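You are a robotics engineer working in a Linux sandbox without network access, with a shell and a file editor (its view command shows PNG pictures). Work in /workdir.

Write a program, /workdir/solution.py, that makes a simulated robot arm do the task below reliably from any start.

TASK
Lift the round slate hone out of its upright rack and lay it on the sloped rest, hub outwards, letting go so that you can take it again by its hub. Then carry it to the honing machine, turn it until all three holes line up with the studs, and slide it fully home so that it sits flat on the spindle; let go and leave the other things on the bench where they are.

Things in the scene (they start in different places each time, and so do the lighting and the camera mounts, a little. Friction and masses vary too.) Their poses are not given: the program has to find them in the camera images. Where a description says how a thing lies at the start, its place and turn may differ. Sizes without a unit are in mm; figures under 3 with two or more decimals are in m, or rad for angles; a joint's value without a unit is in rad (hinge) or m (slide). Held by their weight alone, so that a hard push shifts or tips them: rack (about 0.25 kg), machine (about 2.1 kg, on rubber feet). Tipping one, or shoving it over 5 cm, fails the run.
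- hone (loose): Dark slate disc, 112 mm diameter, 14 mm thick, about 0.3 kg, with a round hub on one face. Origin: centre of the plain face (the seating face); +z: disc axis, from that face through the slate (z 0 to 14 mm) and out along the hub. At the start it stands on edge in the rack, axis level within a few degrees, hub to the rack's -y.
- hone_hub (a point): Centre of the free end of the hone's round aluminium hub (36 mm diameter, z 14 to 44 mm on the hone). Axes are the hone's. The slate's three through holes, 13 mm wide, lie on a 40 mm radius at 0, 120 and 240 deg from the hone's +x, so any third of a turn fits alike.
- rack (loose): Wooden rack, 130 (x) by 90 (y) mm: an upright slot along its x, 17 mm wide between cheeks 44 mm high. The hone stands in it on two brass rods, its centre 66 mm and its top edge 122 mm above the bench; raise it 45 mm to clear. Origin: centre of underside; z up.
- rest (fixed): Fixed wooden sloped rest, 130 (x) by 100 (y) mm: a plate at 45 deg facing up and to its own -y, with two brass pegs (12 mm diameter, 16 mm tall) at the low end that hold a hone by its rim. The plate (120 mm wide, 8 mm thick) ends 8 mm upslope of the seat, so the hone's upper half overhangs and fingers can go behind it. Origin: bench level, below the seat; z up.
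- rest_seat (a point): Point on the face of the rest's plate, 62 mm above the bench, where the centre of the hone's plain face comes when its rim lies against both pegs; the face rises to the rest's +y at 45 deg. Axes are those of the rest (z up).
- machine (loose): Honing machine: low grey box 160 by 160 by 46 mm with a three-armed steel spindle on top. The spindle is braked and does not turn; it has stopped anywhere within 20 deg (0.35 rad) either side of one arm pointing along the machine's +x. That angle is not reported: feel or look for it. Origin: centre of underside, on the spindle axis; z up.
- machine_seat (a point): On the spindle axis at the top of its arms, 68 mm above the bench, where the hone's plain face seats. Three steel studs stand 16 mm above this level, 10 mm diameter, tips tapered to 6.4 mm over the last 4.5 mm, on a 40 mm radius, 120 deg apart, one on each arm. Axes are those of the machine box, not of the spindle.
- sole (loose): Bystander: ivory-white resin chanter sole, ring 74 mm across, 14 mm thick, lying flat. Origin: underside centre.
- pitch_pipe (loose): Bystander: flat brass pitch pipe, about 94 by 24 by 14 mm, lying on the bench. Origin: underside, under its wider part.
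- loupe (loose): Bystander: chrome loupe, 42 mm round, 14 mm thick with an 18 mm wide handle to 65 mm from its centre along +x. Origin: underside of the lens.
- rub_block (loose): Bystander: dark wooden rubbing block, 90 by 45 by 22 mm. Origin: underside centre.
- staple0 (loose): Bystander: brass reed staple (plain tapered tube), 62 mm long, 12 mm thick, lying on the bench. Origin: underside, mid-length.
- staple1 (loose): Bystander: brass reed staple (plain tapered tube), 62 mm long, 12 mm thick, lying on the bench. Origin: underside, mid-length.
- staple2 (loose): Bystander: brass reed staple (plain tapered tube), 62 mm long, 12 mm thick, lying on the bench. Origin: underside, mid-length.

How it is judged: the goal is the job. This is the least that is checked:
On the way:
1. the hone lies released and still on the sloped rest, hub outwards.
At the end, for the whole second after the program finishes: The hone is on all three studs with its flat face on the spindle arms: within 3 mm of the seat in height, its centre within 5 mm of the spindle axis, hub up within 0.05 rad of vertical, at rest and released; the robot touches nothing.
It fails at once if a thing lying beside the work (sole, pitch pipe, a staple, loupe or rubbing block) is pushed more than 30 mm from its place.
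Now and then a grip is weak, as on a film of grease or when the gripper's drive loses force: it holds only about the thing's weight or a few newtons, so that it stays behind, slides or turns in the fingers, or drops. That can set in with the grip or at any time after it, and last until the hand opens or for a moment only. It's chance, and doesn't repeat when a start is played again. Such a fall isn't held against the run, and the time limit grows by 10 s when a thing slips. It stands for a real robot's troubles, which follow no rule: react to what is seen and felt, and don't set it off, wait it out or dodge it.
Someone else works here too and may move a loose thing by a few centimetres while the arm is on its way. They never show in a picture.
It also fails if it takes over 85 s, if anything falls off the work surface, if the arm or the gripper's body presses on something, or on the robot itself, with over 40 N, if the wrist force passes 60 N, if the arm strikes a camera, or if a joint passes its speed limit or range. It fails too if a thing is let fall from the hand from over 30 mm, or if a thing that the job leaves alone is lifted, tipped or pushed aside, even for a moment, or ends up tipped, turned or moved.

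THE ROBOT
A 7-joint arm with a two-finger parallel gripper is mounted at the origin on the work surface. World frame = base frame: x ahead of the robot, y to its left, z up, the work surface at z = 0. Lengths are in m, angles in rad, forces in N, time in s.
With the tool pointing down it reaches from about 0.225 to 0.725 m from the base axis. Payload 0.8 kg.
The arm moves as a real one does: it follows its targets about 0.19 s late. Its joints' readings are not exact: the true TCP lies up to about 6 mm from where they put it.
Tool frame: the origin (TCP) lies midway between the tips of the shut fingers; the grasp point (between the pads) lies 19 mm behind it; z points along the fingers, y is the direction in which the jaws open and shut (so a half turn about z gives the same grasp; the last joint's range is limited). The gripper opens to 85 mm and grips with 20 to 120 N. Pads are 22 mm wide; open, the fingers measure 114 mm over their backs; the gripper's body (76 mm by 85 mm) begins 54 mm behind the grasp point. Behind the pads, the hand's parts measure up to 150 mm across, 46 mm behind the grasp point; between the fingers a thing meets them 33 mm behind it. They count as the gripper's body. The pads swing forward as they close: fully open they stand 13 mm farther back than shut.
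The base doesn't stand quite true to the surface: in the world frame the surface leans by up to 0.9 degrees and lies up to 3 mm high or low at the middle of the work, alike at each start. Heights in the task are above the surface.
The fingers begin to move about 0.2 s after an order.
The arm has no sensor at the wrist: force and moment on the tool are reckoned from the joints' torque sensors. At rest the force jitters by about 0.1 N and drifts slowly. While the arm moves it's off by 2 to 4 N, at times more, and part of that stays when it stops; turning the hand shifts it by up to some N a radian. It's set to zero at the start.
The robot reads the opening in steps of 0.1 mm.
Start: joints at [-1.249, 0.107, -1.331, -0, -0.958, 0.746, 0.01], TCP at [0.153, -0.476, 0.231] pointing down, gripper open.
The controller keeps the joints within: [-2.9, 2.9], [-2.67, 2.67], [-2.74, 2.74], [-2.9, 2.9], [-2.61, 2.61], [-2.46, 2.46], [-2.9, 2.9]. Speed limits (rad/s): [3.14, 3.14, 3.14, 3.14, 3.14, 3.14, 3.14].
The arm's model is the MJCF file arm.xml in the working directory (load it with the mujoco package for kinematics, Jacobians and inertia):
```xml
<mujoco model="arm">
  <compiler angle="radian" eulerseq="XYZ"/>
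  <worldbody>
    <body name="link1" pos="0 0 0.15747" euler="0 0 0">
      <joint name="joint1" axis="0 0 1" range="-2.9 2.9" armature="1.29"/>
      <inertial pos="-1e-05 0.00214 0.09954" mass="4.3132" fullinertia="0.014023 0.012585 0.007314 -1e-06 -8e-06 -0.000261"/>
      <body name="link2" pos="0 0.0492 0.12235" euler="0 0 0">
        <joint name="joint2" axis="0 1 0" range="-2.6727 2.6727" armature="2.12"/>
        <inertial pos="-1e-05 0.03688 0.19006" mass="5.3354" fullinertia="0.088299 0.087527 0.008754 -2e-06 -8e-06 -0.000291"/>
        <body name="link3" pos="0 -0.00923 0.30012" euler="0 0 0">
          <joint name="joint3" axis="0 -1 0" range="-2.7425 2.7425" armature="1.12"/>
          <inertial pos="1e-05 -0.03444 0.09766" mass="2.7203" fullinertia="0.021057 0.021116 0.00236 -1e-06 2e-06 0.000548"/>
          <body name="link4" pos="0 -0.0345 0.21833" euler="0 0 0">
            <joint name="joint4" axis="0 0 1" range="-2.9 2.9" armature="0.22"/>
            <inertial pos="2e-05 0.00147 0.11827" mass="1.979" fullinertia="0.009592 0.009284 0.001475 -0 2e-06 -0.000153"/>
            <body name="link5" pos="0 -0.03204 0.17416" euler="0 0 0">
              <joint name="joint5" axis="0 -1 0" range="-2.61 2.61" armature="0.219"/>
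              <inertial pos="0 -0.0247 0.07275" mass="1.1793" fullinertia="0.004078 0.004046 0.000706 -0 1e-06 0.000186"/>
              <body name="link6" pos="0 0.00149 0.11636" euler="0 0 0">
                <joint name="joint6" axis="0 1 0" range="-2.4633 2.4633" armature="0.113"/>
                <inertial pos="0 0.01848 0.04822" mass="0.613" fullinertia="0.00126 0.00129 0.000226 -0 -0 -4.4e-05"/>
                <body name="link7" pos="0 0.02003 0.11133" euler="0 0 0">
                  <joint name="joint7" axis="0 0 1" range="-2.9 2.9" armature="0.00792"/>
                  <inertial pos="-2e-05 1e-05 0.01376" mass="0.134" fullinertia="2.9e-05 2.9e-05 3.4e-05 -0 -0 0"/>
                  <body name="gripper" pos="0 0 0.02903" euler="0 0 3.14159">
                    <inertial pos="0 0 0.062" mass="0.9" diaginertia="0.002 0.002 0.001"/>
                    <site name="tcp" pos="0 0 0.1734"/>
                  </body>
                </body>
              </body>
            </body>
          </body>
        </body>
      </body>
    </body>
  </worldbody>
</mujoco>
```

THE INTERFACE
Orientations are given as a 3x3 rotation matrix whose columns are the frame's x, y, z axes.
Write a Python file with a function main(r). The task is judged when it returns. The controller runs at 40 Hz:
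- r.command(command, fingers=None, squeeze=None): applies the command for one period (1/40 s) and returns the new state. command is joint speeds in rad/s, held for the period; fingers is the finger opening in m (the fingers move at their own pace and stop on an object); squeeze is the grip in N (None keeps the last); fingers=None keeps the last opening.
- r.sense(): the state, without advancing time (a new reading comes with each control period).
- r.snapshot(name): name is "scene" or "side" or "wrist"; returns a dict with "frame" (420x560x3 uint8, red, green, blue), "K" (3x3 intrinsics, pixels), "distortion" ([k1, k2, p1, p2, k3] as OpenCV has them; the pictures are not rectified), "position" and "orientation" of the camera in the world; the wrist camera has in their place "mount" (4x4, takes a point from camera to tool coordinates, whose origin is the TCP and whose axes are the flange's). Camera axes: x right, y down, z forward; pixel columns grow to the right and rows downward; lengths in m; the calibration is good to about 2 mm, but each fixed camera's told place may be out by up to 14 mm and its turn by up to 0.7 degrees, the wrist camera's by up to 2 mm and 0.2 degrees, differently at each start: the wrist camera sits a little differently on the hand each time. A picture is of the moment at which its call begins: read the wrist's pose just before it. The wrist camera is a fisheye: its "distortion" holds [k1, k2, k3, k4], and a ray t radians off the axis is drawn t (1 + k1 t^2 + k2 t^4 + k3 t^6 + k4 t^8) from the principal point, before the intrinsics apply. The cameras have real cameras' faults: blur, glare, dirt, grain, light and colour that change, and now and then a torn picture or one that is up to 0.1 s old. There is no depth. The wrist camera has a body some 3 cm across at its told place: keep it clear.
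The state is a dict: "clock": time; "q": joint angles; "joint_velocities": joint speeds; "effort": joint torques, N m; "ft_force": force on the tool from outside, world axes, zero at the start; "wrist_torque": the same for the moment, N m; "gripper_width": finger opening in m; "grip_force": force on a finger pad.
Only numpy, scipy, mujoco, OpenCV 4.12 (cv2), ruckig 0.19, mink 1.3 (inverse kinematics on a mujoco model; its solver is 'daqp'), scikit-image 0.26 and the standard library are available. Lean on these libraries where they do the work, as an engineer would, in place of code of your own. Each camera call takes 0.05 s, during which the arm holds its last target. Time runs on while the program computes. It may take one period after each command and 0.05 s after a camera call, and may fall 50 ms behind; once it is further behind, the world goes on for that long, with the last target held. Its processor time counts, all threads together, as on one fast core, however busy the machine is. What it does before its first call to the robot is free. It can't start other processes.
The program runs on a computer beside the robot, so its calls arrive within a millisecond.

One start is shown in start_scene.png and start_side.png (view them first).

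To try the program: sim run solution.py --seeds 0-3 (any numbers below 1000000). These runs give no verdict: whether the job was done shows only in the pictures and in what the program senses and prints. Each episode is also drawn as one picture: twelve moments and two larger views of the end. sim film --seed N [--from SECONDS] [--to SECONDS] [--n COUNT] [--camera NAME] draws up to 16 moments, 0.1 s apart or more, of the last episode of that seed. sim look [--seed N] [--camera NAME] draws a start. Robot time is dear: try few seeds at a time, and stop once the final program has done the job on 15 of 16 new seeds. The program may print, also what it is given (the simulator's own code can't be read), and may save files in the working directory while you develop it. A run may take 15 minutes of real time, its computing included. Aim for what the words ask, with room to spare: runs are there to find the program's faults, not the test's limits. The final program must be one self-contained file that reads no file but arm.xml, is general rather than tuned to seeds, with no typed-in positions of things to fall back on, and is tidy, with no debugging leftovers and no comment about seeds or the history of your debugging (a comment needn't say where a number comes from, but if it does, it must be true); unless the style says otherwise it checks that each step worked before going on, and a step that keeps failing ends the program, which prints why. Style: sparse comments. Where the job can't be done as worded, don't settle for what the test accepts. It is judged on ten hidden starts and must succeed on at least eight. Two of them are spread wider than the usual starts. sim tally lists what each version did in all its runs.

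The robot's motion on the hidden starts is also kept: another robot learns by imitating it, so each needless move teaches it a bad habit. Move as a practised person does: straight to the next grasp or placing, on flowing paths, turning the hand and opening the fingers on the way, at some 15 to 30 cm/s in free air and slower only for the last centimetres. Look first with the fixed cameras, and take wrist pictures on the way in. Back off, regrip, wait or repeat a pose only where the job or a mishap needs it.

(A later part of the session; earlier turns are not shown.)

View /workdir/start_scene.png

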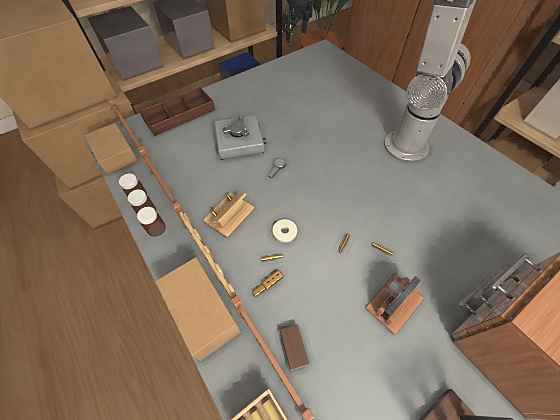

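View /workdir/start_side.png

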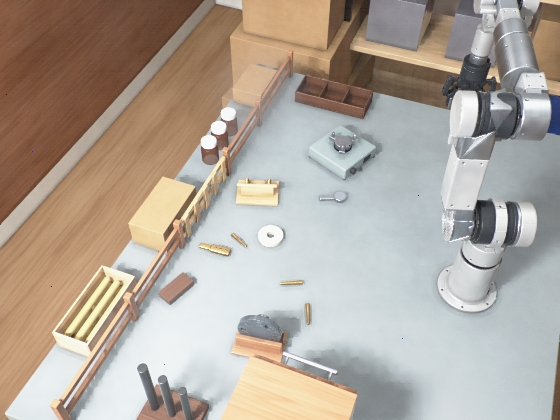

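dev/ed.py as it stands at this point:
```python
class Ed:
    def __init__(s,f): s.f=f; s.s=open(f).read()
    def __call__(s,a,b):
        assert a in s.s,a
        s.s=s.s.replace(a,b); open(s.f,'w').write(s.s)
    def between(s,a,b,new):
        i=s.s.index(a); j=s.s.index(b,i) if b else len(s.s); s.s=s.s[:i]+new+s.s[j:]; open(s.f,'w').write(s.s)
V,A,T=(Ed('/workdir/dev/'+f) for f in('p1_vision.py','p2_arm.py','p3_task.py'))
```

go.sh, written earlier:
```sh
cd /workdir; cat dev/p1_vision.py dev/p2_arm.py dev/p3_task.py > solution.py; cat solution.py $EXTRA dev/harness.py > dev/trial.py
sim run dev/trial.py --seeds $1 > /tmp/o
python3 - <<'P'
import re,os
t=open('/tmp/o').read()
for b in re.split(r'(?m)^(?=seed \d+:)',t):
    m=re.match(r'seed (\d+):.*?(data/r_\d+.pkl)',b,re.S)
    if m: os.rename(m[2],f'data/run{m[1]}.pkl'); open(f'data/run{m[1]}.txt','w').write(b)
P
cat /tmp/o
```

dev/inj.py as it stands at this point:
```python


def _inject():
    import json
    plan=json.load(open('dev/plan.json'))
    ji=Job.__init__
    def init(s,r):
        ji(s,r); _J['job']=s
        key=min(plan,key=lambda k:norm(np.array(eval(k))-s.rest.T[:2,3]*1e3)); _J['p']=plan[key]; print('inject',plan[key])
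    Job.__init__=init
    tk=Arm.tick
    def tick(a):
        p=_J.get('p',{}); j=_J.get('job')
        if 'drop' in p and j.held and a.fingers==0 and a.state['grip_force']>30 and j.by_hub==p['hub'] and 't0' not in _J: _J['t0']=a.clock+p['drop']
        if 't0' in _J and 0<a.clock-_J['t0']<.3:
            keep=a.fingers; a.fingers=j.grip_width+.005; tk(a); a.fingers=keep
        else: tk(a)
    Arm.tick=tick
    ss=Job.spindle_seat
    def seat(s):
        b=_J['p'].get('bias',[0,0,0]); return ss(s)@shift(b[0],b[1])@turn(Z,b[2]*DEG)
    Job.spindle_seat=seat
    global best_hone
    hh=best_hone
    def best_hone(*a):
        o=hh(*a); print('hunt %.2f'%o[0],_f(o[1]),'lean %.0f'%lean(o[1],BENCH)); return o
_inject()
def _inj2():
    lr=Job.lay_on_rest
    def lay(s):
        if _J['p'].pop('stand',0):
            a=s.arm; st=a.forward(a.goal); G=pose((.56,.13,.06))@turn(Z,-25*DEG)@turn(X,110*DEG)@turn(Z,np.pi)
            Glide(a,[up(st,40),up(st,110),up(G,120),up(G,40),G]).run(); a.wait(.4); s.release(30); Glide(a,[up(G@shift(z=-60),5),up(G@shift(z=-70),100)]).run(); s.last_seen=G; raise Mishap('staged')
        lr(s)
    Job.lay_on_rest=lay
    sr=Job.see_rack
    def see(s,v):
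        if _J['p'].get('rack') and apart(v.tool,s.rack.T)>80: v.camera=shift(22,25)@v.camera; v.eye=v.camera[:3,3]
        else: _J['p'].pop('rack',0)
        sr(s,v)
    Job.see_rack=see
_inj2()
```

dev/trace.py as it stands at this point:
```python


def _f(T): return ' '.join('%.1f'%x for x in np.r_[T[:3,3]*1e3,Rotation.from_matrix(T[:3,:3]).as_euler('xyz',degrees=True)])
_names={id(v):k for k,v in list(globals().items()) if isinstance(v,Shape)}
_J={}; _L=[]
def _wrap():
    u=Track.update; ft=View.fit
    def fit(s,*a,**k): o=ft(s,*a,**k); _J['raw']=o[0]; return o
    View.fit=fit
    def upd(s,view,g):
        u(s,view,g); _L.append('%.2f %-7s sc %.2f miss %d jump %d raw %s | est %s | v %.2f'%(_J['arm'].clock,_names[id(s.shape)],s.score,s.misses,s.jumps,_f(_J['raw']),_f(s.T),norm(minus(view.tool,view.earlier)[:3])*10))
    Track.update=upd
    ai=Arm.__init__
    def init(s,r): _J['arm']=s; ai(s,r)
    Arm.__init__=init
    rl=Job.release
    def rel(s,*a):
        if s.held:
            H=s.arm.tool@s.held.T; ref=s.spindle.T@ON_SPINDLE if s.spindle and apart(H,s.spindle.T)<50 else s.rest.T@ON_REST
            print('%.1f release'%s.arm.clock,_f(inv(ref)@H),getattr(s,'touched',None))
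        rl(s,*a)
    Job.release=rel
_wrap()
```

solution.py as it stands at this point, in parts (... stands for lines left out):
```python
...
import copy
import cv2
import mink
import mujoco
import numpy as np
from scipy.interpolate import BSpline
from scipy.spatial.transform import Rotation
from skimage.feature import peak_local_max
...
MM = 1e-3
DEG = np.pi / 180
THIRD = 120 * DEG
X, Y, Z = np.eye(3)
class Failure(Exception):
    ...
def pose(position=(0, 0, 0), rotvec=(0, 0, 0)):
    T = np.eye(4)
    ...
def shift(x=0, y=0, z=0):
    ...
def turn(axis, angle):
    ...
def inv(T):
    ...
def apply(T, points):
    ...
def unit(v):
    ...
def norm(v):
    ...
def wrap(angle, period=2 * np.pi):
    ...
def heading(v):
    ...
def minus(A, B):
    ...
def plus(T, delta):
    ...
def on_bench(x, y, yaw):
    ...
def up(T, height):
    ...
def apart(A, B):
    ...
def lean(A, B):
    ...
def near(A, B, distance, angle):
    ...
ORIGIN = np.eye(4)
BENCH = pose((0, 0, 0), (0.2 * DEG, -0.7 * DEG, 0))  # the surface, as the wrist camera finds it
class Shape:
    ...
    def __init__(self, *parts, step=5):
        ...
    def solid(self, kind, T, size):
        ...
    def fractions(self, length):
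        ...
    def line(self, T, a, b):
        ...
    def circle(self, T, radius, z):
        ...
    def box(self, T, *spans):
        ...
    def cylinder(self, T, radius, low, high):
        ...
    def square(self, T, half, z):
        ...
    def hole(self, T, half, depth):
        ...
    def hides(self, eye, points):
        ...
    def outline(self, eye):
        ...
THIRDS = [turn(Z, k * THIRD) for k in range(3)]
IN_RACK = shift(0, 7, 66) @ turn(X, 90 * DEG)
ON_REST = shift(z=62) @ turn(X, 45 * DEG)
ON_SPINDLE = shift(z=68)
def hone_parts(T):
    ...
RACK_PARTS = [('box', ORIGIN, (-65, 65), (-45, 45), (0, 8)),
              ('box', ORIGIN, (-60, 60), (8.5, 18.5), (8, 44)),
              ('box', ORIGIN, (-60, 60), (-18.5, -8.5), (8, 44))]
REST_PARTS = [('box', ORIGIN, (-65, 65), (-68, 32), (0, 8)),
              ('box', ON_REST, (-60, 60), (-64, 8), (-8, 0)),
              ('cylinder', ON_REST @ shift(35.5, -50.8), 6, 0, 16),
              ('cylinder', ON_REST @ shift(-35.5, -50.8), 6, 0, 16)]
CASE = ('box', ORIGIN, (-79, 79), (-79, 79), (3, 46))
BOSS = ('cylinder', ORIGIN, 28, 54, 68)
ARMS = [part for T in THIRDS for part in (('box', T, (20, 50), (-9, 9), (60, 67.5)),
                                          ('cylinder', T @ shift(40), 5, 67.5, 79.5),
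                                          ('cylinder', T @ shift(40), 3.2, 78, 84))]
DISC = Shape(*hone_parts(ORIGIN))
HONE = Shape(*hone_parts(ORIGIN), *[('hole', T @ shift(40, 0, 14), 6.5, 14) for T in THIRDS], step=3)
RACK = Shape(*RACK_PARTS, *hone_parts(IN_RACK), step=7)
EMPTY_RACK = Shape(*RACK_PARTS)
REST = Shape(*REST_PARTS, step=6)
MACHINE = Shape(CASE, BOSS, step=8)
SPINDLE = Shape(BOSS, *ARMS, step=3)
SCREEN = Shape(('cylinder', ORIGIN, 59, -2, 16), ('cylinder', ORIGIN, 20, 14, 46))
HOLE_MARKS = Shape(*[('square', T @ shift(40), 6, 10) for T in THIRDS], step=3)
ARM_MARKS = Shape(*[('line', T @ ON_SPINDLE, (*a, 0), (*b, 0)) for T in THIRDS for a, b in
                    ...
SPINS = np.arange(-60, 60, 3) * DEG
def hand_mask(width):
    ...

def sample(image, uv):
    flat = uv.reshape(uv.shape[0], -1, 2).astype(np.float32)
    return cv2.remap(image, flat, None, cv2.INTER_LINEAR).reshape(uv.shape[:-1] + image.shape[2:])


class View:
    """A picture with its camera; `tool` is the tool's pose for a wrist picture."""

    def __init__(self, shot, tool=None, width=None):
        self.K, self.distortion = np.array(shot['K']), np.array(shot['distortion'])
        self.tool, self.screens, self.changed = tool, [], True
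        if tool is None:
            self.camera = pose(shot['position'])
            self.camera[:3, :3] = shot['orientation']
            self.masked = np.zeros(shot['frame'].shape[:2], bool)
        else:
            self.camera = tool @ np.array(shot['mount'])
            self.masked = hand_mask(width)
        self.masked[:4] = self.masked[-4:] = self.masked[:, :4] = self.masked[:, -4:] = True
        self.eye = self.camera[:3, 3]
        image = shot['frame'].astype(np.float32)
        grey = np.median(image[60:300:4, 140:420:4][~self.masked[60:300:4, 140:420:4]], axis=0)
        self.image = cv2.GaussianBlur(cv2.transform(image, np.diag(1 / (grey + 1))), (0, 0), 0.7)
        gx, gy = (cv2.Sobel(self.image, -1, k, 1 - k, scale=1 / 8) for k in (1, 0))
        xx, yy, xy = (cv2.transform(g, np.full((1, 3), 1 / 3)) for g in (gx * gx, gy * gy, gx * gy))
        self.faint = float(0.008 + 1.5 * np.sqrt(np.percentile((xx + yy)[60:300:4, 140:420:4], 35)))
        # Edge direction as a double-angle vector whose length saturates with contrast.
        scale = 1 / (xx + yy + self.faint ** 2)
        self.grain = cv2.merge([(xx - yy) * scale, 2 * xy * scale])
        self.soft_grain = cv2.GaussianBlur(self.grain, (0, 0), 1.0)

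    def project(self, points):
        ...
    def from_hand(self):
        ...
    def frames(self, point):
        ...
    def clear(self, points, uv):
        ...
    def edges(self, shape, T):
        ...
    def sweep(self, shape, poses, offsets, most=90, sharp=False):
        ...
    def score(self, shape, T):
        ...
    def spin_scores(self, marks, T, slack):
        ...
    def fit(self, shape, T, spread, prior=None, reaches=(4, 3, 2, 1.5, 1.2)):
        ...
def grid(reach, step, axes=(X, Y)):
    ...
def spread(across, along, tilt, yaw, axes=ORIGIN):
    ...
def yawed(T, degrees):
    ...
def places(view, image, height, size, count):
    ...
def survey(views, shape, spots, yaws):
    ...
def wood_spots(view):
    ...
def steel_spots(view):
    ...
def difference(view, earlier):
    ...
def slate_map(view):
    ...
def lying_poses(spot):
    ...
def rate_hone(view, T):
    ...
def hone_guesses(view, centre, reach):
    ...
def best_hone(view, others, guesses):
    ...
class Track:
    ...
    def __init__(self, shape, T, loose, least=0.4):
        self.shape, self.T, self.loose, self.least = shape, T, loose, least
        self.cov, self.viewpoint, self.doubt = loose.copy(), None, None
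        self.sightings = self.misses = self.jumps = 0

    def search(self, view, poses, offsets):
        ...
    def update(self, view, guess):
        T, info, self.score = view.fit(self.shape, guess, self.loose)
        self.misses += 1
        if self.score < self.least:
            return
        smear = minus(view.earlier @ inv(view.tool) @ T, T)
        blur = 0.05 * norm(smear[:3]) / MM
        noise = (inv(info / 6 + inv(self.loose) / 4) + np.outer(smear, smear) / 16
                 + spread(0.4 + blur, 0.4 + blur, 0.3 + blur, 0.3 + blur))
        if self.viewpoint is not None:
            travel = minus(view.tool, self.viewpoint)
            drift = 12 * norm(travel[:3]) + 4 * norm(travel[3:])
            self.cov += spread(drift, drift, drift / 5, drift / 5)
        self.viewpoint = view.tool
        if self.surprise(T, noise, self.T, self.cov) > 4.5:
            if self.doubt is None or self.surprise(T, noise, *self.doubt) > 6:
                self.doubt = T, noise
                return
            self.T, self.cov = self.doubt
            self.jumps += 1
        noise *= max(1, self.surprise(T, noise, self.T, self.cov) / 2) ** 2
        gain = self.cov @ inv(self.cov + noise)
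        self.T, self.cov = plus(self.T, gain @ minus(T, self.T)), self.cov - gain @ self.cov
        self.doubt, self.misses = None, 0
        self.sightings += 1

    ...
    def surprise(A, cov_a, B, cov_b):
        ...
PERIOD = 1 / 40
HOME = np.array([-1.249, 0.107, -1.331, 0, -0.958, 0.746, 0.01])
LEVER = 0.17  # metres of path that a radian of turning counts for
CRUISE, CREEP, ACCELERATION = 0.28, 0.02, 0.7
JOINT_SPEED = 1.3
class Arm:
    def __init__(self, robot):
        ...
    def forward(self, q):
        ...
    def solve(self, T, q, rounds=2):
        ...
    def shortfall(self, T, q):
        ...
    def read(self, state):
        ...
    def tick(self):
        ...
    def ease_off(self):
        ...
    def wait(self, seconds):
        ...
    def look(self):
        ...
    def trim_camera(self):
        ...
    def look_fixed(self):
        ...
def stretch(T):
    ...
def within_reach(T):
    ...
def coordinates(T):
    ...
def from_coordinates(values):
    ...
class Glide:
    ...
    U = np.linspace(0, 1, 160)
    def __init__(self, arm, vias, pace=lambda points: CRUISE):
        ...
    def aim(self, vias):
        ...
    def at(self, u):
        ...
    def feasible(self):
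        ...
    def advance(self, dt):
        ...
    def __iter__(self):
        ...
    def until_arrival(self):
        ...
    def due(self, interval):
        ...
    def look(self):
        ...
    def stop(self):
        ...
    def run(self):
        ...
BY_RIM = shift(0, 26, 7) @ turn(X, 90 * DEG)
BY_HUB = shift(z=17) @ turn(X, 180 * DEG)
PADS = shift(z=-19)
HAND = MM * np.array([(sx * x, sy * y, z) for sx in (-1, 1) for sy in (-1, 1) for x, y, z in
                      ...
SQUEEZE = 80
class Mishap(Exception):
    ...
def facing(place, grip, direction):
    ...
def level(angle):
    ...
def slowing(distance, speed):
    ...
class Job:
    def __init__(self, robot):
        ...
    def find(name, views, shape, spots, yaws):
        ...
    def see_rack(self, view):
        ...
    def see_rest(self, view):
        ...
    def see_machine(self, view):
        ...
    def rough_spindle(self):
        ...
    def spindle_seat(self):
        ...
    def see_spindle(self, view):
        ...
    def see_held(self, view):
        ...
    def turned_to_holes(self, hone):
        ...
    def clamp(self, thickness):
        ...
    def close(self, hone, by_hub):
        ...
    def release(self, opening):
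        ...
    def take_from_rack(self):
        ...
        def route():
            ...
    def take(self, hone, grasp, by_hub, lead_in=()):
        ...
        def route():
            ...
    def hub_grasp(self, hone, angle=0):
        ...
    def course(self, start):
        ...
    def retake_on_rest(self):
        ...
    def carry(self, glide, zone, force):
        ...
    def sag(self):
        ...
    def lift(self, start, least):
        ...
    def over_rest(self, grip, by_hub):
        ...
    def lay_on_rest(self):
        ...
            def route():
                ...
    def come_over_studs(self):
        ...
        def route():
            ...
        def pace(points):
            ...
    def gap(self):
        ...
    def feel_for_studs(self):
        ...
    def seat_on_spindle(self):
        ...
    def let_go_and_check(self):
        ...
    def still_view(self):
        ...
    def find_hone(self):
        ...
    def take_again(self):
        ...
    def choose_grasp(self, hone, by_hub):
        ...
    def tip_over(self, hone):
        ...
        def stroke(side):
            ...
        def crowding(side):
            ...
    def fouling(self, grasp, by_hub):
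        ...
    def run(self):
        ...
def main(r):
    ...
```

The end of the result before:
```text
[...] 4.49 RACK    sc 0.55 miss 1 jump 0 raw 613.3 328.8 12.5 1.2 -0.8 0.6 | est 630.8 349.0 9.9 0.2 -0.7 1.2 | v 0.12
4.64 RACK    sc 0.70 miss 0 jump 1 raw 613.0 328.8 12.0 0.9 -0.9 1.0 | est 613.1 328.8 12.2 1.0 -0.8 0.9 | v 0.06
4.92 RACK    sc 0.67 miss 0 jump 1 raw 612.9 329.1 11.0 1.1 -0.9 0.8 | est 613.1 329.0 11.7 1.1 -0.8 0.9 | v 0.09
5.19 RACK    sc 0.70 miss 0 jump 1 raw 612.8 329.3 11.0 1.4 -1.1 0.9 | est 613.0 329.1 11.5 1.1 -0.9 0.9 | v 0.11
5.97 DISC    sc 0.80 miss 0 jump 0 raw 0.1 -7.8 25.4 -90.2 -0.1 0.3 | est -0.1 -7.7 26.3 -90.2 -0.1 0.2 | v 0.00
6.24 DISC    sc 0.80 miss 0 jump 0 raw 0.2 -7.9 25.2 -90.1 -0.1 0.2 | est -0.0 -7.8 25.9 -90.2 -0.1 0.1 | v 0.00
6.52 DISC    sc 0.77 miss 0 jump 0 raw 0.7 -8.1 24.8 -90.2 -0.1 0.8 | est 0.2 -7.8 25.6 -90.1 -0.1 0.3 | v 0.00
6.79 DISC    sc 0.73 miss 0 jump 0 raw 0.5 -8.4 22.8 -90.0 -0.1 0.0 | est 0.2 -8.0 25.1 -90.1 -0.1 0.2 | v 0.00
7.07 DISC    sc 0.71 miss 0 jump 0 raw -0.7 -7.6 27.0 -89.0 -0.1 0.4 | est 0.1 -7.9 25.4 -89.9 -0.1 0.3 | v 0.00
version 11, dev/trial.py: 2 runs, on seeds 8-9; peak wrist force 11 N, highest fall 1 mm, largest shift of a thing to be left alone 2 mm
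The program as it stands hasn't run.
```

```bash
cd /workdir; export OMP_NUM_THREADS=1 OPENBLAS_NUM_THREADS=1
sed -i 's/turn(X,110\*DEG)/turn(X,106*DEG)/; s/s.release(30)/s.release(52); a.wait(1)/; s/(.56,.13,.06)/(.56,.13,.064)/' dev/inj.py
EXTRA=dev/inj.py bash dev/go.sh 8 | grep -v -E "data/r_|printed"; sed -n '/^# -* motion/,$p' solution.py
```

```text
seed 8: ran (31.96 s, 1.13 s of it while the program computed)
  peaks (forces smoothed over 0.04 s; joint_speed as a share of its limit): {'wrist_N': 9.47, 'joint_speed': 0.47}; upsets: ['machine was moved 16 mm at 27.0 s']
    inject {'stand': 1}
    10.0 release -46.3 121.2 -128.2 -151.8 -4.0 -175.8 None
    12.3 s: staged
    12.3 release -44.4 244.5 -101.1 -158.8 -9.3 -164.2 None
    hunt 0.22 510.5 -56.3 72.3 47.3 1.4 -26.2 lean 47
    hunt 0.85 549.3 98.5 52.4 140.7 1.8 159.1 lean 141
    22.2 release 0.9 1.0 -0.9 -0.1 -0.3 -2.7 None
    29.6 release 1.3 -0.4 1.7 -0.1 -0.2 -0.1 None
    The hone sits on the spindle.
seed 8 drawn, picture: /workdir/pics/film_46_8.png
1 run
# ---------------------------------------------------------------- motion

PERIOD = 1 / 40
HOME = np.array([-1.249, 0.107, -1.331, 0, -0.958, 0.746, 0.01])
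LEVER = 0.17  # metres of path that a radian of turning counts for
CRUISE, CREEP, ACCELERATION = 0.28, 0.02, 0.7
JOINT_SPEED = 1.3


class Arm:
    def __init__(self, robot):
        self.model = mujoco.MjModel.from_xml_path('arm.xml')
        self.model.jnt_range[[2, 4], 1] = -0.04  # the elbows never bend backwards
        self.data = mujoco.MjData(self.model)
        self.solver = mink.Configuration(self.model)
        self.reach = mink.FrameTask('tcp', 'site', 1.0, 0.3)
        self.posture = mink.PostureTask(self.model, [0, 0, 1e-3, 0, 2e-3, 1e-3, 0], gain=0.03)
        self.posture.set_target(HOME)
        self.limits = [mink.ConfigurationLimit(self.model, min_distance_from_limits=0.06)]
        self.robot, self.push, self.trim = robot, 0.0, ORIGIN
        self.read(robot.sense())
        self.sent = (HOME if np.allclose(HOME, self.state['q'], atol=0.03) else self.state['q']).copy()
        self.goal = self.sent.copy()
        self.fingers = self.squeeze = None

    def forward(self, q):
        self.data.qpos[:] = q
        mujoco.mj_kinematics(self.model, self.data)
        T = pose(self.data.site_xpos[0])
        T[:3, :3] = self.data.site_xmat[0].reshape(3, 3)
        return T

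    def solve(self, T, q, rounds=2):
        self.solver.update(q)
        self.reach.set_target(mink.SE3.from_matrix(T))
        for _ in range(rounds):
            step = mink.solve_ik(self.solver, [self.reach, self.posture], 1, 'daqp', 1e-5, limits=self.limits)
            self.solver.integrate_inplace(step, 1)
        return self.solver.q.copy()

    def shortfall(self, T, q):
        return norm(minus(T, self.forward(q)) * (1, 1, 1, LEVER, LEVER, LEVER))

    def read(self, state):
        self.state, self.clock = state, state['clock']
        self.tool, self.width = self.forward(state['q']), state['gripper_width']
        self.push += 0.4 * (state['ft_force'][2] - self.push)

    def tick(self):
        speed = (self.goal - self.sent) / PERIOD
        speed /= max(1, np.abs(speed).max() / (2 * JOINT_SPEED))
        self.sent += speed * PERIOD
        self.read(self.robot.command(speed, fingers=self.fingers, squeeze=self.squeeze))

    def ease_off(self):
        self.goal = self.solve(up(self.tool, 0.5), self.goal)

    def wait(self, seconds):
        end = self.clock + seconds
        while self.clock < end:
            self.tick()

    def look(self):
        self.read(self.robot.sense())
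        shot = self.robot.snapshot('wrist')
        view = View(dict(shot, mount=self.trim @ shot['mount']), self.tool, self.width)
        view.earlier = self.forward(self.state['q'] - 0.1 * np.array(self.state['joint_velocities']))
        return view

    def trim_camera(self):
        """The open fingertips lie evenly about the TCP: any sideways offset seen is the camera's."""
        view, half = self.look().from_hand(), self.width / 2 / MM
        view.masked[:] = False
        tips = Shape(*[('line', ORIGIN, (-9, y, -13), (9, y, -13)) for y in (half, -half)], step=1)
        T, _, score = view.fit(tips, view.sweep(tips, [ORIGIN], grid(4, 0.5, (Y,)))[1][0], spread(3, 5, 0.01, 0.01))
        if score > 0.5:
            self.trim = shift(y=-T[1, 3] / MM)

    def look_fixed(self):
        views = []
        for name in ('scene', 'side'):
            shots = [self.robot.snapshot(name) for _ in range(3)]
            a, b, c = (shot['frame'] for shot in shots)
            views.append(View(dict(shots[0], frame=np.clip(a, np.minimum(b, c), np.maximum(b, c)))))
        return views


def stretch(T):
    """From the shoulder to the sixth joint."""
    return (T @ shift(z=-314))[:3, 3] - 0.28 * Z


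def within_reach(T):
    """Lean the hand towards the base where the arm would otherwise be drawn straight."""
    excess = max(0, norm(stretch(T)) - 0.78)
    axis = np.cross(T[:3, 2], unit(stretch(T)))
    angle = (excess - 0.018 * np.tanh(excess / 0.018)) / (0.314 * max(norm(axis), 0.3))
    return plus(T, np.r_[0, 0, 0, unit(axis) * min(angle, 25 * DEG)])


def coordinates(T):
    """Place, lean and yaw of the tool; the yaw wraps where the last joint ends, facing the base."""
    lean_axis = np.cross(-Z, T[:3, 2])
    tilt = unit(lean_axis) * np.arctan2(norm(lean_axis), -T[2, 2])
    outward = heading((T @ shift(z=-250))[:2, 3])
    yaw = outward + wrap(heading((pose(rotvec=-tilt) @ T)[:2, 0]) - outward)
    return np.r_[T[:3, 3], LEVER * tilt[:2], LEVER * yaw]


def from_coordinates(values):
    tilt_x, tilt_y, yaw = values[3:] / LEVER
    return pose(values[:3], (tilt_x, tilt_y, 0)) @ turn(Z, yaw) @ turn(X, np.pi)


class Glide:
    """A rounded path from the present target past the vias; it can be re-aimed while under way.

    Iterating runs one control period at a time. `pace` maps points of the path to speed limits.
    """

    U = np.linspace(0, 1, 160)

    def __init__(self, arm, vias, pace=lambda points: CRUISE):
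        self.arm, self.pace, self.looked, self.owed = arm, pace, arm.clock, 0.0
        self.start = arm.forward(arm.goal)
        self.aim(vias)
        self.knots, self.eased = self.wanted.copy(), self.wanted.copy()
        degree = min(2, len(vias))
        breaks = np.r_[[0] * degree, np.linspace(0, 1, len(vias) + 2 - degree), [1] * degree]
        self.basis = BSpline(breaks, np.eye(len(vias) + 1), degree)
        self.table = self.basis(self.U)
        self.u, self.speed, self.ceiling, self.left, self.braking = 0.0, 0.0, CRUISE, np.inf, False

    def aim(self, vias):
        self.wanted = np.array([coordinates(T) for T in (self.start, *vias)])

    def at(self, u):
        T = from_coordinates(self.basis(u) @ self.knots)
        return plus(T, min(1, 8 * u) * minus(within_reach(T), T))

    def feasible(self):
        q = self.arm.goal
        for T in map(self.at, np.linspace(0, 1, 6 * len(self.knots))):
            q = self.arm.solve(T, q, 3)
            if self.arm.shortfall(T, q) > 2 * MM:
                return False
        return True

    def advance(self, dt):
        self.eased += (self.wanted - self.eased) * (1 - np.exp(-dt / 0.07))
        change = (self.eased - self.knots) * (1 - np.exp(-dt / 0.07))
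        self.knots += change / max(1, norm(self.basis(self.u) @ change) / (0.18 * dt))
        pending = norm(self.wanted[-1] - self.knots[-1])
        path = self.table @ self.knots
        chords = np.diff(path, axis=0)
        lengths = np.linalg.norm(chords, axis=1) + 1e-9
        along = np.r_[0, np.cumsum(lengths)]
        here = np.interp(self.u, self.U, along)
        bend = np.linalg.norm(np.diff(unit(chords), axis=0), axis=1) / lengths[1:]
        limit = np.minimum(self.pace(path[:, :3]), np.r_[1, np.sqrt(1.5 * ACCELERATION / (bend + 1e-9)), 0])
        ahead = slice(min(np.searchsorted(along, here), len(along) - 1), None)
        gap = np.maximum(along[ahead] - here - self.speed * dt, 0)
        allowed = max(min(*np.sqrt(limit[ahead] ** 2 + 1.4 * ACCELERATION * gap), self.ceiling), CREEP)
        if self.braking or pending > 3 * MM + 0.2 * max(self.left - 0.06, 0):
            allowed = 0
        self.speed += np.clip(allowed - self.speed, -2 * ACCELERATION * dt, ACCELERATION * dt)
        here = min(here + self.speed * dt, along[-1])
        self.u, self.left = np.interp(here, along, self.U), along[-1] - here
        wanted = self.at(self.u)
        before, self.arm.goal = self.arm.goal, self.arm.solve(wanted, self.arm.goal)
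        self.ceiling = max(self.speed, CREEP) * JOINT_SPEED * dt / (np.abs(self.arm.goal - before).max() + 1e-9)
        if self.arm.shortfall(wanted, self.arm.goal) > 8 * MM:
            raise Failure('the path leaves the reach of the arm')
        return self.left > 0 or pending > 0.3 * MM

    def __iter__(self):
        going = True
        while going:
            going, self.owed = self.advance(PERIOD + self.owed), 0.0
            self.arm.tick()
            yield self.left

    def until_arrival(self):
        """Iterate on for as long as the arm lags behind its target."""
        yield from self
        for _ in range(8):
            self.arm.tick()
            yield 0.0

    def due(self, interval):
        return self.arm.clock >= self.looked + interval

    def look(self):
        # The target stands still for two periods during a picture: make up one before, one after.
        self.advance(2 * PERIOD)
        self.arm.tick()
        self.looked, self.owed = self.arm.clock, PERIOD
        return self.arm.look()

    def stop(self):
        self.braking = True
        while self.speed > 0:
            self.advance(PERIOD)
            self.arm.tick()

    def run(self):
        for _ in self:
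            pass


# ---------------------------------------------------------------- the job

BY_RIM = shift(0, 26, 7) @ turn(X, 90 * DEG)
BY_HUB = shift(z=17) @ turn(X, 180 * DEG)
PADS = shift(z=-19)
HAND = MM * np.array([(sx * x, sy * y, z) for sx in (-1, 1) for sy in (-1, 1) for x, y, z in
                      ((11, 30, -3), (12, 40, -35), (20, 62, -62), (38, 45, -80))] + [(85, 0, -130)])
SQUEEZE = 80


class Mishap(Exception):
    """Something went wrong that a fresh grip may put right."""


def facing(place, grip, direction):
    """The tool's pose at `grip`, turned about the axis of `place` so that its x best follows `direction`."""
    return place @ turn(Z, heading(direction @ place[:3, :3]) - heading(grip[:3, 0])) @ grip


def level(angle):
    return np.array([np.cos(angle), np.sin(angle), 0])


def slowing(distance, speed):
    return lambda points: np.where(np.linalg.norm(points - points[-1], axis=1) < distance * MM, speed, CRUISE)


class Job:
    def __init__(self, robot):
        self.arm = Arm(robot)
        views = self.first_views = self.arm.look_fixed()
        self.arm.trim_camera()
        wood = wood_spots(views[0])
        self.rest = self.find('rest', views, REST, wood, range(-80, 81, 10))
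        wood = [spot for spot in wood if norm(spot - self.rest.T[:2, 3]) > 0.07]
        self.rack = self.find('rack', views, RACK, wood, range(-80, 81, 10))
        self.machine = self.find('machine', views, MACHINE, steel_spots(views[0]), range(-45, 45, 9))
        self.arm_votes, self.hole_votes = np.zeros((2, len(SPINS)))
        self.spindle = self.held = self.gripped = self.last_seen = None
        self.grip_width = self.unloaded = 0.0
        self.rested = self.by_hub = False

    @staticmethod
    def find(name, views, shape, spots, yaws):
        ranked = survey(views, shape, spots, yaws)
        if not ranked or ranked[0][0] < 0.3:
            raise Failure(f'the {name} is not to be seen')
        return Track(shape, ranked[0][1], spread(15, 3, 0.4, 5), least=0.35)

    # Looking

    def see_rack(self, view):
        self.rack.search(view, yawed(self.rack.T, range(-15, 16, 5)), grid(60, 3))

    def see_rest(self, view):
        self.rest.search(view, yawed(self.rest.T, (-3, 0, 3)), grid(15 if self.rest.sightings > 1 else 35, 2.5))

    def see_machine(self, view):
        before = self.machine.sightings
        self.machine.search(view, yawed(self.machine.T, range(-12, 13, 4)), grid(60, 3))
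        if self.machine.sightings > before:
            scores = view.spin_scores(ARM_MARKS, self.machine.T, 3)
            self.arm_votes += scores / norm(view.eye - self.machine.T[:3, 3]) ** 2

    def rough_spindle(self):
        return self.machine.T @ turn(Z, SPINS[self.arm_votes.argmax()])

    def spindle_seat(self):
        return (self.spindle.T if self.spindle else self.rough_spindle()) @ ON_SPINDLE

    def see_spindle(self, view):
        guess = self.rough_spindle()
        guess = on_bench(*guess[:2, 3], heading(guess[:3, 0]))
        if self.spindle:
            twist = wrap(heading(guess[:3, 0]) - heading(self.spindle.T[:3, 0]), THIRD)
            if apart(guess, self.spindle.T) > 8 or abs(twist) > 10 * DEG:
                self.spindle = None
        if 60 < apart(view.tool, guess) < 125:
            self.spindle = self.spindle or Track(SPINDLE, guess, spread(4, 2, 0.2, 4), least=0.28)
            self.spindle.search(view, yawed(self.spindle.T, (-2, 0, 2)), grid(7, 1))

    def see_held(self, view):
        """Follow the hone in the fingers, and screen off what it hides."""
        held, close_up = self.held, view.from_hand()
        swings = (-14, -7, 0, 7, 14) if self.by_hub else (0,)
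        guesses = [PADS @ turn(Y, angle * DEG) @ inv(PADS) @ held.T for angle in swings]
        if self.by_hub:
            self.hole_votes = 0.8 * self.hole_votes + close_up.spin_scores(HOLE_MARKS, held.T, 2)
            if abs(SPINS[self.hole_votes.argmax()]) > 7 * DEG:
                held.T = self.turned_to_holes(held.T)
                guesses = [held.T]
        held.search(close_up, guesses, grid(24, 2, (X, Z)))
        view.screens = [(SCREEN, view.tool @ held.T)]

    def turned_to_holes(self, hone):
        best = self.hole_votes.argmax()
        self.hole_votes = np.roll(self.hole_votes, len(SPINS) // 2 - best)
        return hone @ turn(Z, SPINS[best])

    # Gripping

    def clamp(self, thickness):
        """Close the fingers on something this thick; False if they get no purchase."""
        arm = self.arm
        arm.fingers, arm.squeeze = 0.0, SQUEEZE
        deadline, still = arm.clock + 1.2, 0
        while arm.clock < deadline and still < (1 if arm.state['grip_force'] > SQUEEZE / 3 else 5):
            before = arm.width
            arm.tick()
            still += arm.width < (thickness + 3) * MM and before - arm.width < 0.3 * MM
        if abs(arm.width / MM - thickness) > 5:
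            raise Mishap(f'the fingers closed to {arm.width / MM:.0f} mm instead of {thickness}')
        return arm.state['grip_force'] > SQUEEZE / 3

    def close(self, hone, by_hub):
        arm, thickness, self.last_seen = self.arm, 36 if by_hub else 14, hone
        if not self.clamp(thickness):
            self.release(thickness + 12)
            if not self.clamp(thickness):
                raise Mishap('the grip stays weak')
        self.grip_width, self.by_hub = arm.width, by_hub
        view = arm.look()
        held = inv(view.tool) @ hone
        self.held = Track(HONE if by_hub else DISC, held, spread(4, 4, 1.5, 4 if by_hub else 0.1, held), least=0.35)
< truncated lines 348-375 >
...    self.see_machine(glide.look())
                    passed = True
            elif (left > 0.015 or glide.braking) and glide.due(0.12 if rack.misses else 0.25):
                self.see_rack(glide.look())
                glide.aim(route())
                glide.braking = left < 0.11 and rack.misses > 1
                if rack.misses > 7:
                    glide.stop()
                    self.last_seen = rack.T @ IN_RACK
                    raise Mishap('the hone is not in the rack')
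        self.close(rack.T @ IN_RACK, by_hub=False)

    def take(self, hone, grasp, by_hub, lead_in=()):
        """Come in along the fingers to `grasp`, correcting it as the camera sees the hone."""
        arm, grip = self.arm, inv(hone) @ grasp
        track = Track(DISC, hone, spread(5, 5, 2, 0.1, hone), least=0.35)
        self.last_seen, self.hole_votes = hone, np.zeros(len(SPINS))

        def route():
            return [*lead_in] + [track.T @ grip @ shift(z=-back) for back in (80, 28, 0)]

        glide = Glide(arm, route(), slowing(40, 0.12))
        for left in glide:
            if lean(arm.tool, grasp) > 55:
                continue
            arm.fingers = (66 if by_hub else 44) * MM
            in_sight = lean(arm.tool, grasp) < 35 and (left > 0.01 or glide.braking)
            if in_sight and glide.due(0.12 if track.misses else 0.2):
                view = glide.look()
                rolled = [plus(track.T, np.r_[0, 0, 0, Z * angle * DEG]) for angle in (-10, 0, 10)]
                track.search(view, [track.T] if by_hub else rolled, grid(30, 2, arm.tool[:3, :2].T))
                glide.braking = left < 0.08 and track.misses > 1
                if not track.misses:
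                    self.hole_votes += view.spin_scores(HOLE_MARKS, track.T, 2)
                    glide.aim(route())
                elif track.misses > 6:
                    glide.stop()
                    raise Mishap('the hone does not lie where it should')
        self.rested |= near(track.T, self.rest.T @ ON_REST, 12, 6)
        self.close(self.turned_to_holes(track.T) if by_hub else track.T, by_hub)

    def hub_grasp(self, hone, angle=0):
        return facing(hone, BY_HUB, level(self.course(hone) + (15 + angle) * DEG))

    def course(self, start):
        """Heading from `start` to the machine, kept to what the last joint can follow."""
        outward = heading(self.machine.T[:2, 3])
        way = (self.machine.T - start)[:2, 3] if apart(self.machine.T, start) > 60 else self.arm.tool[:2, 0]
        return outward + np.clip(wrap(heading(way) - outward), -95 * DEG, 70 * DEG)

    def retake_on_rest(self):
        arm, seat = self.arm, self.rest.T @ ON_REST
        start, grasp, vias = arm.forward(arm.goal), self.hub_grasp(seat), []
        if self.by_hub:
            Glide(arm, [start @ shift(z=-70)]).run()
        else:
            side, first, last = facing(seat, ORIGIN, -start[:3, 2]), coordinates(start), coordinates(grasp)
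            for out, over, share in ((55, 7, 0), (85, 10, 0.05), (70, 75, 0.5)):
                attitude = (first + share * (last - first))[3:]
                vias.append(from_coordinates(np.r_[(side @ shift(out, 0, over))[:3, 3], attitude]))
        self.take(seat, grasp, True, vias)

    # Placing

    def carry(self, glide, zone, force):
        """Run a glide with the hone in hand; over its last `zone` mm a push of `force` N ends it."""
        arm = self.arm
        for left in glide.until_arrival():
            if arm.width < self.grip_width - 6 * MM:
                glide.stop()
                raise Mishap('the hone slipped out of the fingers')
            self.last_seen = arm.tool @ self.held.T
            if left > zone * MM:
                self.unloaded += 0.1 * (arm.push - self.unloaded)
            if arm.push - self.unloaded > (force if left <= zone * MM else 15):
                arm.ease_off()
                return
            yield left

    def sag(self):
        """How far the hone has slid in the fingers, in mm."""
        return norm(self.held.T[:3, 3] - self.gripped[:3, 3]) / MM + lean(self.held.T, self.gripped)

    def lift(self, start, least):
        """Height to rise by so that the hone passes over whatever stands on the bench."""
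        return max(least, (self.rest.T[2, 3] - (start @ self.gripped)[2, 3]) / MM + 62 + least) + self.sag()

    def over_rest(self, grip, by_hub):
        seat = self.rest.T @ ON_REST @ shift(y=2)
        if by_hub:
            return facing(seat, grip, level(self.course(seat)))
        # Where the rest is far off, the hand stands round the rim on the side of the base.
        far = np.interp(norm(stretch(seat @ BY_RIM)), (0.73, 0.82), (0, 25 * DEG))
        way = seat @ turn(Z, far * np.sign(seat[:2, 0] @ seat[:2, 3]))
        return facing(seat, grip, way[:3, 0] * np.sign(grip[2, 1]))

    def lay_on_rest(self):
        arm = self.arm
        for _ in range(3):
            start, self.unloaded = arm.forward(arm.goal), arm.push

            def route():
                goal, rise = self.over_rest(inv(self.held.T), self.by_hub), self.lift(start, 85)
                return [up(start, rise - 50), up(start, rise)] + [up(goal, height) for height in (80, 25, -10)]

            glide = Glide(arm, route(), slowing(15, CREEP))
            for left in self.carry(glide, 13, 5.5):
                if left > 0.017 and glide.due(0.25):
                    view = glide.look()
                    self.see_held(view)
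                    self.see_rest(view)
                    glide.aim(route())
            if near(arm.tool @ self.held.T, self.rest.T @ ON_REST, 12, 6):
                return self.release(66 if self.by_hub else 40)
        raise Failure('the hone will not go down on the rest')

    def come_over_studs(self):
        """Carry the hone in, turning it to the studs, and lower it until it meets something."""
        arm = self.arm
        start, self.unloaded, self.spindle = arm.forward(arm.goal), arm.push, None
        course = self.course(start)
        ahead = chosen = level(course + 12 * DEG)

        def route():
            nonlocal chosen
            options = [self.spindle_seat() @ T @ inv(self.held.T) for T in THIRDS]
            goal = max(options, key=lambda T: T[:3, 0] @ (ahead + 0.25 * chosen))
            chosen = goal[:3, 0]
            rise = self.lift(start, 55)
            run_in = [(max(135, 0.6 * apart(start, goal)), 50), (100, 42), (0, 42), (0, 20), (0, -10)]
            return [up(start, rise - 35), up(start, rise)] + [
                up(pose(-back * MM * level(course)) @ goal, height) for back, height in run_in]

        def pace(points):
            # The slow stretch is the last from which the camera sees past the hone.
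            away = np.linalg.norm(points[:, :2] - points[-1, :2], axis=1) / MM
            away = np.maximum.accumulate(away[::-1])[::-1]
            low = (away < 5) & (points[:, 2] - points[-1, 2] < 31 * MM)
            return np.select([low, away < 70, away < 110], [CREEP, 0.1, 0.08], CRUISE)

        glide = Glide(arm, route(), pace)
        for left in self.carry(glide, 28, 8):
            if left > 0.033 and glide.due(0.15 if left < 0.17 else 0.25):
                view = glide.look()
                self.see_held(view)
                self.see_machine(view)
                self.see_spindle(view)
                glide.aim(route())
            if left < 0.06 and not (self.spindle and self.spindle.sightings):
                glide.stop()
                return False
        return True

    def gap(self):
        """Height of the hone's face above its seat, in mm."""
        return (inv(self.spindle_seat()) @ self.arm.tool @ self.held.T)[2, 3] / MM

    def feel_for_studs(self):
        """Circle and twist under a light push until the holes drop on, then go on down."""
        arm = self.arm
        centre, began, sink = arm.tool, arm.clock, 2.0
        while arm.clock < began + 4 and arm.tool[2, 3] > centre[2, 3] - 4 * MM:
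            t = arm.clock - began
            size = min(1, 0.25 + t / 2.5) * min(1, t / 0.2)
            sink += np.clip(2 * (6 - arm.push + self.unloaded), -20, 12) * PERIOD
            wander = np.r_[4.5 * MM * size * level(7 * t) - sink * MM * Z, 6 * DEG * size * np.sin(4.3 * t) * Z]
            arm.goal = arm.solve(plus(centre, wander), arm.goal)
            arm.tick()
        arm.ease_off()
        for _ in self.carry(Glide(arm, [up(arm.tool, -self.gap() - 8)], lambda points: CREEP), 50, 9):
            pass

    def seat_on_spindle(self):
        arm = self.arm
        for _ in range(3):
            if not self.come_over_studs() or apart(arm.tool @ self.held.T, self.spindle_seat()) > 8:
                continue
            for _ in range(3):
                if self.gap() > 8:
                    self.see_held(arm.look())
            if self.gap() > 8:
                self.feel_for_studs()
            if self.gap() <= 8:
                return self.let_go_and_check()
        raise Failure('the holes will not go over the studs')

    def let_go_and_check(self):
        arm, seat = self.arm, self.spindle_seat()
        self.release(66)
        Glide(arm, [arm.tool @ shift(z=-60)]).run()
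        for _ in range(3):
            arm.wait(0.15)
            view = arm.look()
            guess = view.sweep(DISC, [seat], grid(20, 2, (X, Y, Z)))[1][0]
            hone, _, score = view.fit(DISC, guess, spread(10, 10, 5, 0.1))
            if score > 0.4 and near(hone, seat, 9, 4):
                return
        raise Mishap('the hone does not sit flat on the spindle')

    # Recovering

    def still_view(self):
        """A wrist picture taken once nothing in it rolls or rocks any more."""
        arm = self.arm
        arm.wait(0.25)
        view = arm.look()
        for _ in range(15):
            arm.wait(0.2)
            view, before = arm.look(), view
            if np.sum((difference(view, before) & ~view.masked)[40:, 80:480]) < 40:
                break
        return view

    def find_hone(self):
        arm = self.arm
        self.release(66 if self.by_hub else 48)
        things = np.array([track.T[:2, 3] for track in (self.rack, self.rest, self.machine)])
        likely = [self.rack.T @ IN_RACK, self.rest.T @ ON_REST, self.spindle_seat(), up(self.spindle_seat(), 16)]
        for _ in range(2):
            start = arm.forward(arm.goal)
            yaw = coordinates(start)[5] / LEVER
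            spot = np.clip(self.last_seen[:2, 3], things.min(0) - (0.1, 0), things.max(0) + (0.03, 0))
            above = pose(np.append(spot, 0.19) - 0.03 * level(yaw), yaw * Z) @ turn(X, np.pi)
            Glide(arm, [start @ shift(z=-50), above] if start[2, 3] < 0.15 else [above]).run()
            view, fixed = self.still_view(), arm.look_fixed()
            score, hone = best_hone(view, fixed, [view.sweep(DISC, [T], grid(12, 2))[1][0] for T in likely])
            if score < 0.6:
                for now, first in zip(fixed, self.first_views):
                    now.changed = difference(now, first)
                score, hone = best_hone(view, fixed, [hone] + hone_guesses(view, spot, 0.28))
            if score > 0.48:
                return hone
            self.last_seen = best_hone(fixed[0], fixed[1:], [hone] + hone_guesses(fixed[0], spot, 0.8))[1]
        raise Mishap('the hone is not to be found')

    def take_again(self):
        """Look for the hone and take it however it lies."""
        hone = self.find_hone()
        if lean(hone, BENCH) > 160:
            self.tip_over(hone)
            hone = self.find_hone()
        if near(hone, self.rack.T @ IN_RACK, 40, 20):
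            return self.take_from_rack()
        if lean(hone, BENCH) > 160:
            raise Mishap('the hone still stands on its hub')
        by_hub = lean(hone, BENCH) < 58
        grasp = self.choose_grasp(hone, by_hub)
        if grasp is None:
            raise Failure('the hone lies out of reach')
        self.take(hone, grasp, by_hub, [] if by_hub else [up(grasp @ shift(z=-80), 50)])

    def choose_grasp(self, hone, by_hub):
        if by_hub:
            grasps = [self.hub_grasp(hone, angle) for angle in (0, 45, -45, 90, -90, 135)]
        else:
            top = hone @ turn(Z, heading(Z @ hone[:3, :3]) - 90 * DEG)
            grasps = [grasp for T in yawed(top, (0, 20, -20, 40, -40)) for grasp in yawed(T @ BY_RIM, (0, 180))]
        for grasp in sorted(grasps, key=lambda T: self.fouling(T, by_hub)):
            onward = [] if by_hub else [up(grasp, 100), self.over_rest(inv(hone) @ grasp, by_hub)]
            if Glide(self.arm, [grasp @ shift(z=-80), grasp, grasp] + onward).feasible():
                return grasp
        return None

    def tip_over(self, hone):
        """Press down one side of a hone that stands on its hub, so that the other rises to be gripped."""
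        arm = self.arm
        sides = yawed(pose(hone[:3, 3], Z * heading(hone[:2, 3])), (-90, 90, -120, 120, -60, 60, -150, 150))

        def stroke(side):
            arc = ((44, 70), (44, 10), (44, 0), (55, -9), (62, -20))
            return [side @ shift(out, 0, height) @ turn(X, np.pi) for out, height in arc]

        def crowding(side):
            tipped = side @ shift(31, 0, 2) @ turn(Y, 38 * DEG) @ turn(X, np.pi) @ turn(Z, 90 * DEG)
            return self.fouling(stroke(side)[-1], False) + self.fouling(tipped @ BY_RIM, False)

        arm.fingers, self.last_seen = 0.0, hone
        vias = stroke(min(sides, key=crowding))
        for left in Glide(arm, vias, slowing(35, 1.5 * CREEP)):
            if left > 0.035:
                self.unloaded = arm.push
            elif arm.push - self.unloaded > 10:
                arm.ease_off()
                break
        arm.wait(0.2)
        Glide(arm, [up(arm.tool, 70)]).run()

    def fouling(self, grasp, by_hub):
        """How many points of the open hand would be in the bench or in what stands on it."""
        points = apply(grasp, HAND + np.sign(HAND) * Y * (11 * MM if by_hub else 0))
        count = np.sum(apply(inv(BENCH), points)[:, 2] < 3 * MM)
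        for shape, track in ((EMPTY_RACK, self.rack), (REST, self.rest), (MACHINE, self.machine)):
            count += shape.hides(5 * Z, apply(inv(up(track.T, 4)), points)).sum()
        return count

    def run(self):
        take = self.take_from_rack
        for _ in range(6):
            try:
                take()
                for _ in range(3):
                    if self.rested and self.by_hub:
                        return self.seat_on_spindle()
                    self.lay_on_rest()
                    self.retake_on_rest()
                raise Mishap('the hone does not settle on the rest')
            except Mishap as mishap:
                print(f'{self.arm.clock:.1f} s: {mishap}')
                take = self.take_again
        raise Failure('too many mishaps')


def main(r):
    try:
        Job(r).run()
        print('The hone sits on the spindle.')
    except Failure as failure:
        print(f'Stopped: {failure}.')
```

```bash
cd /workdir; export OMP_NUM_THREADS=1 OPENBLAS_NUM_THREADS=1
PYTHONPATH=dev python3 - <<'E'
from ed import *
T("and before - arm.width < 0.3 * MM","and abs(before - arm.width) < 0.3 * MM")
T("""        swings = (-14, -7, 0, 7, 14) if self.by_hub else (0,)
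""","""        widest = (42 if held.misses else 14) if self.by_hub else 0
        swings = range(-widest, widest + 1, 7)
""")
T('"""How far the hone has slid in the fingers, in mm."""','"""How much lower the rim may hang than when gripped, in mm: about one for each degree of tilt."""')
V("self.tool, self.screens, self.changed = tool, [], True","self.tool, self.earlier, self.screens, self.changed = tool, earlier, [], True")
V("def __init__(self, shot, tool=None, width=None):","def __init__(self, shot, tool=None, width=None, earlier=None):")
V("`tool` is the tool's pose for a wrist picture.","for the wrist, `tool` and `earlier` are the tool's pose now and 0.1 s ago.")
A.between("        view = View(dict(shot, mount","    def trim_camera","""        earlier = self.forward(self.state['q'] - 0.1 * np.array(self.state['joint_velocities']))
        return View(dict(shot, mount=self.trim @ shot['mount']), self.tool, self.width, earlier)

""")
V("self.sightings = self.misses = self.jumps = 0","self.sightings = self.misses = 0")
V("            self.jumps += 1\n","")
V("T, info, self.score = view","T, info, score = view");V("if self.score < self.least","if score < self.least")
E
sed -i "s/_J\['raw'\]=o\[0\]/_J['raw']=o[0]; _J['sc']=o[2]/; s/s.score,s.misses,s.jumps/_J['sc'],s.misses,0/" dev/trace.py
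cat >> dev/inj.py <<'E'
def _inj3():
    ta=Job.take_again
    def again(s):
        if _J['p'].pop('flat',0):
            h=s.find_hone(); side=pose(h[:3,3],Z*heading(-h[:2,2]))@shift(-31,0,-2); s.arm.fingers=0.
            Glide(s.arm,[pose((side@shift(x,0,z))[:3,3])@turn(X,np.pi) for x,z in((-4,80),(-4,45),(-4,29),(-20,22),(-33,12),(-42,2))],slowing(55,.03)).run(); s.arm.wait(.5); Glide(s.arm,[up(s.arm.tool,70)]).run()
        ta(s)
    Job.take_again=again
_inj3()
E
echo '{"508,-89":{"stand":1,"flat":1}}' > dev/plan.json
EXTRA=dev/inj.py bash dev/go.sh 8 | grep -v -E "data/r_|printed"; sim tally | tail -2
```

```text
seed 8: ran (51.49 s, 3.54 s of it while the program computed)
  peaks (forces smoothed over 0.04 s; joint_speed as a share of its limit): {'wrist_N': 9.84, 'joint_speed': 0.45}; upsets: ['machine was moved 16 mm at 46.6 s']
    inject {'stand': 1, 'flat': 1}
    10.0 release -46.1 121.0 -128.7 -151.9 -3.9 -175.9 None
    12.3 s: staged
    12.3 release -44.1 244.3 -101.5 -158.8 -9.2 -164.3 None
    hunt 0.23 510.6 -56.4 71.8 47.6 1.2 -26.3 lean 47
    hunt 0.82 548.8 98.4 56.7 149.9 -15.6 130.7 lean 147
    21.9 release -51.3 193.7 -159.0 48.9 20.0 20.3 None
    hunt 0.29 497.2 -87.9 51.0 50.3 -1.3 -28.9 lean 50
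    hunt 0.85 561.2 129.1 50.6 171.3 4.2 -1.2 lean 170
    28.7 release -0.5 112.5 -114.6 56.5 -32.1 -39.0 None
    hunt 0.22 514.9 -69.3 61.2 47.2 1.0 -26.4 lean 47
    hunt 0.89 567.1 103.4 52.4 142.0 3.3 -161.9 lean 142
    41.6 release 0.9 1.1 -0.9 -0.1 -0.3 -5.1 None
    49.1 release 0.6 -0.2 2.1 -0.1 -0.1 -0.0 None
    The hone sits on the spindle.
seed 8 drawn, picture: /workdir/pics/film_47_8.png
1 run
version 13, dev/trial.py: 1 runs, on seeds 8; peak wrist force 10 N, highest fall 1 mm, largest shift of a thing to be left alone 2 mm
The program as it stands hasn't run.
```

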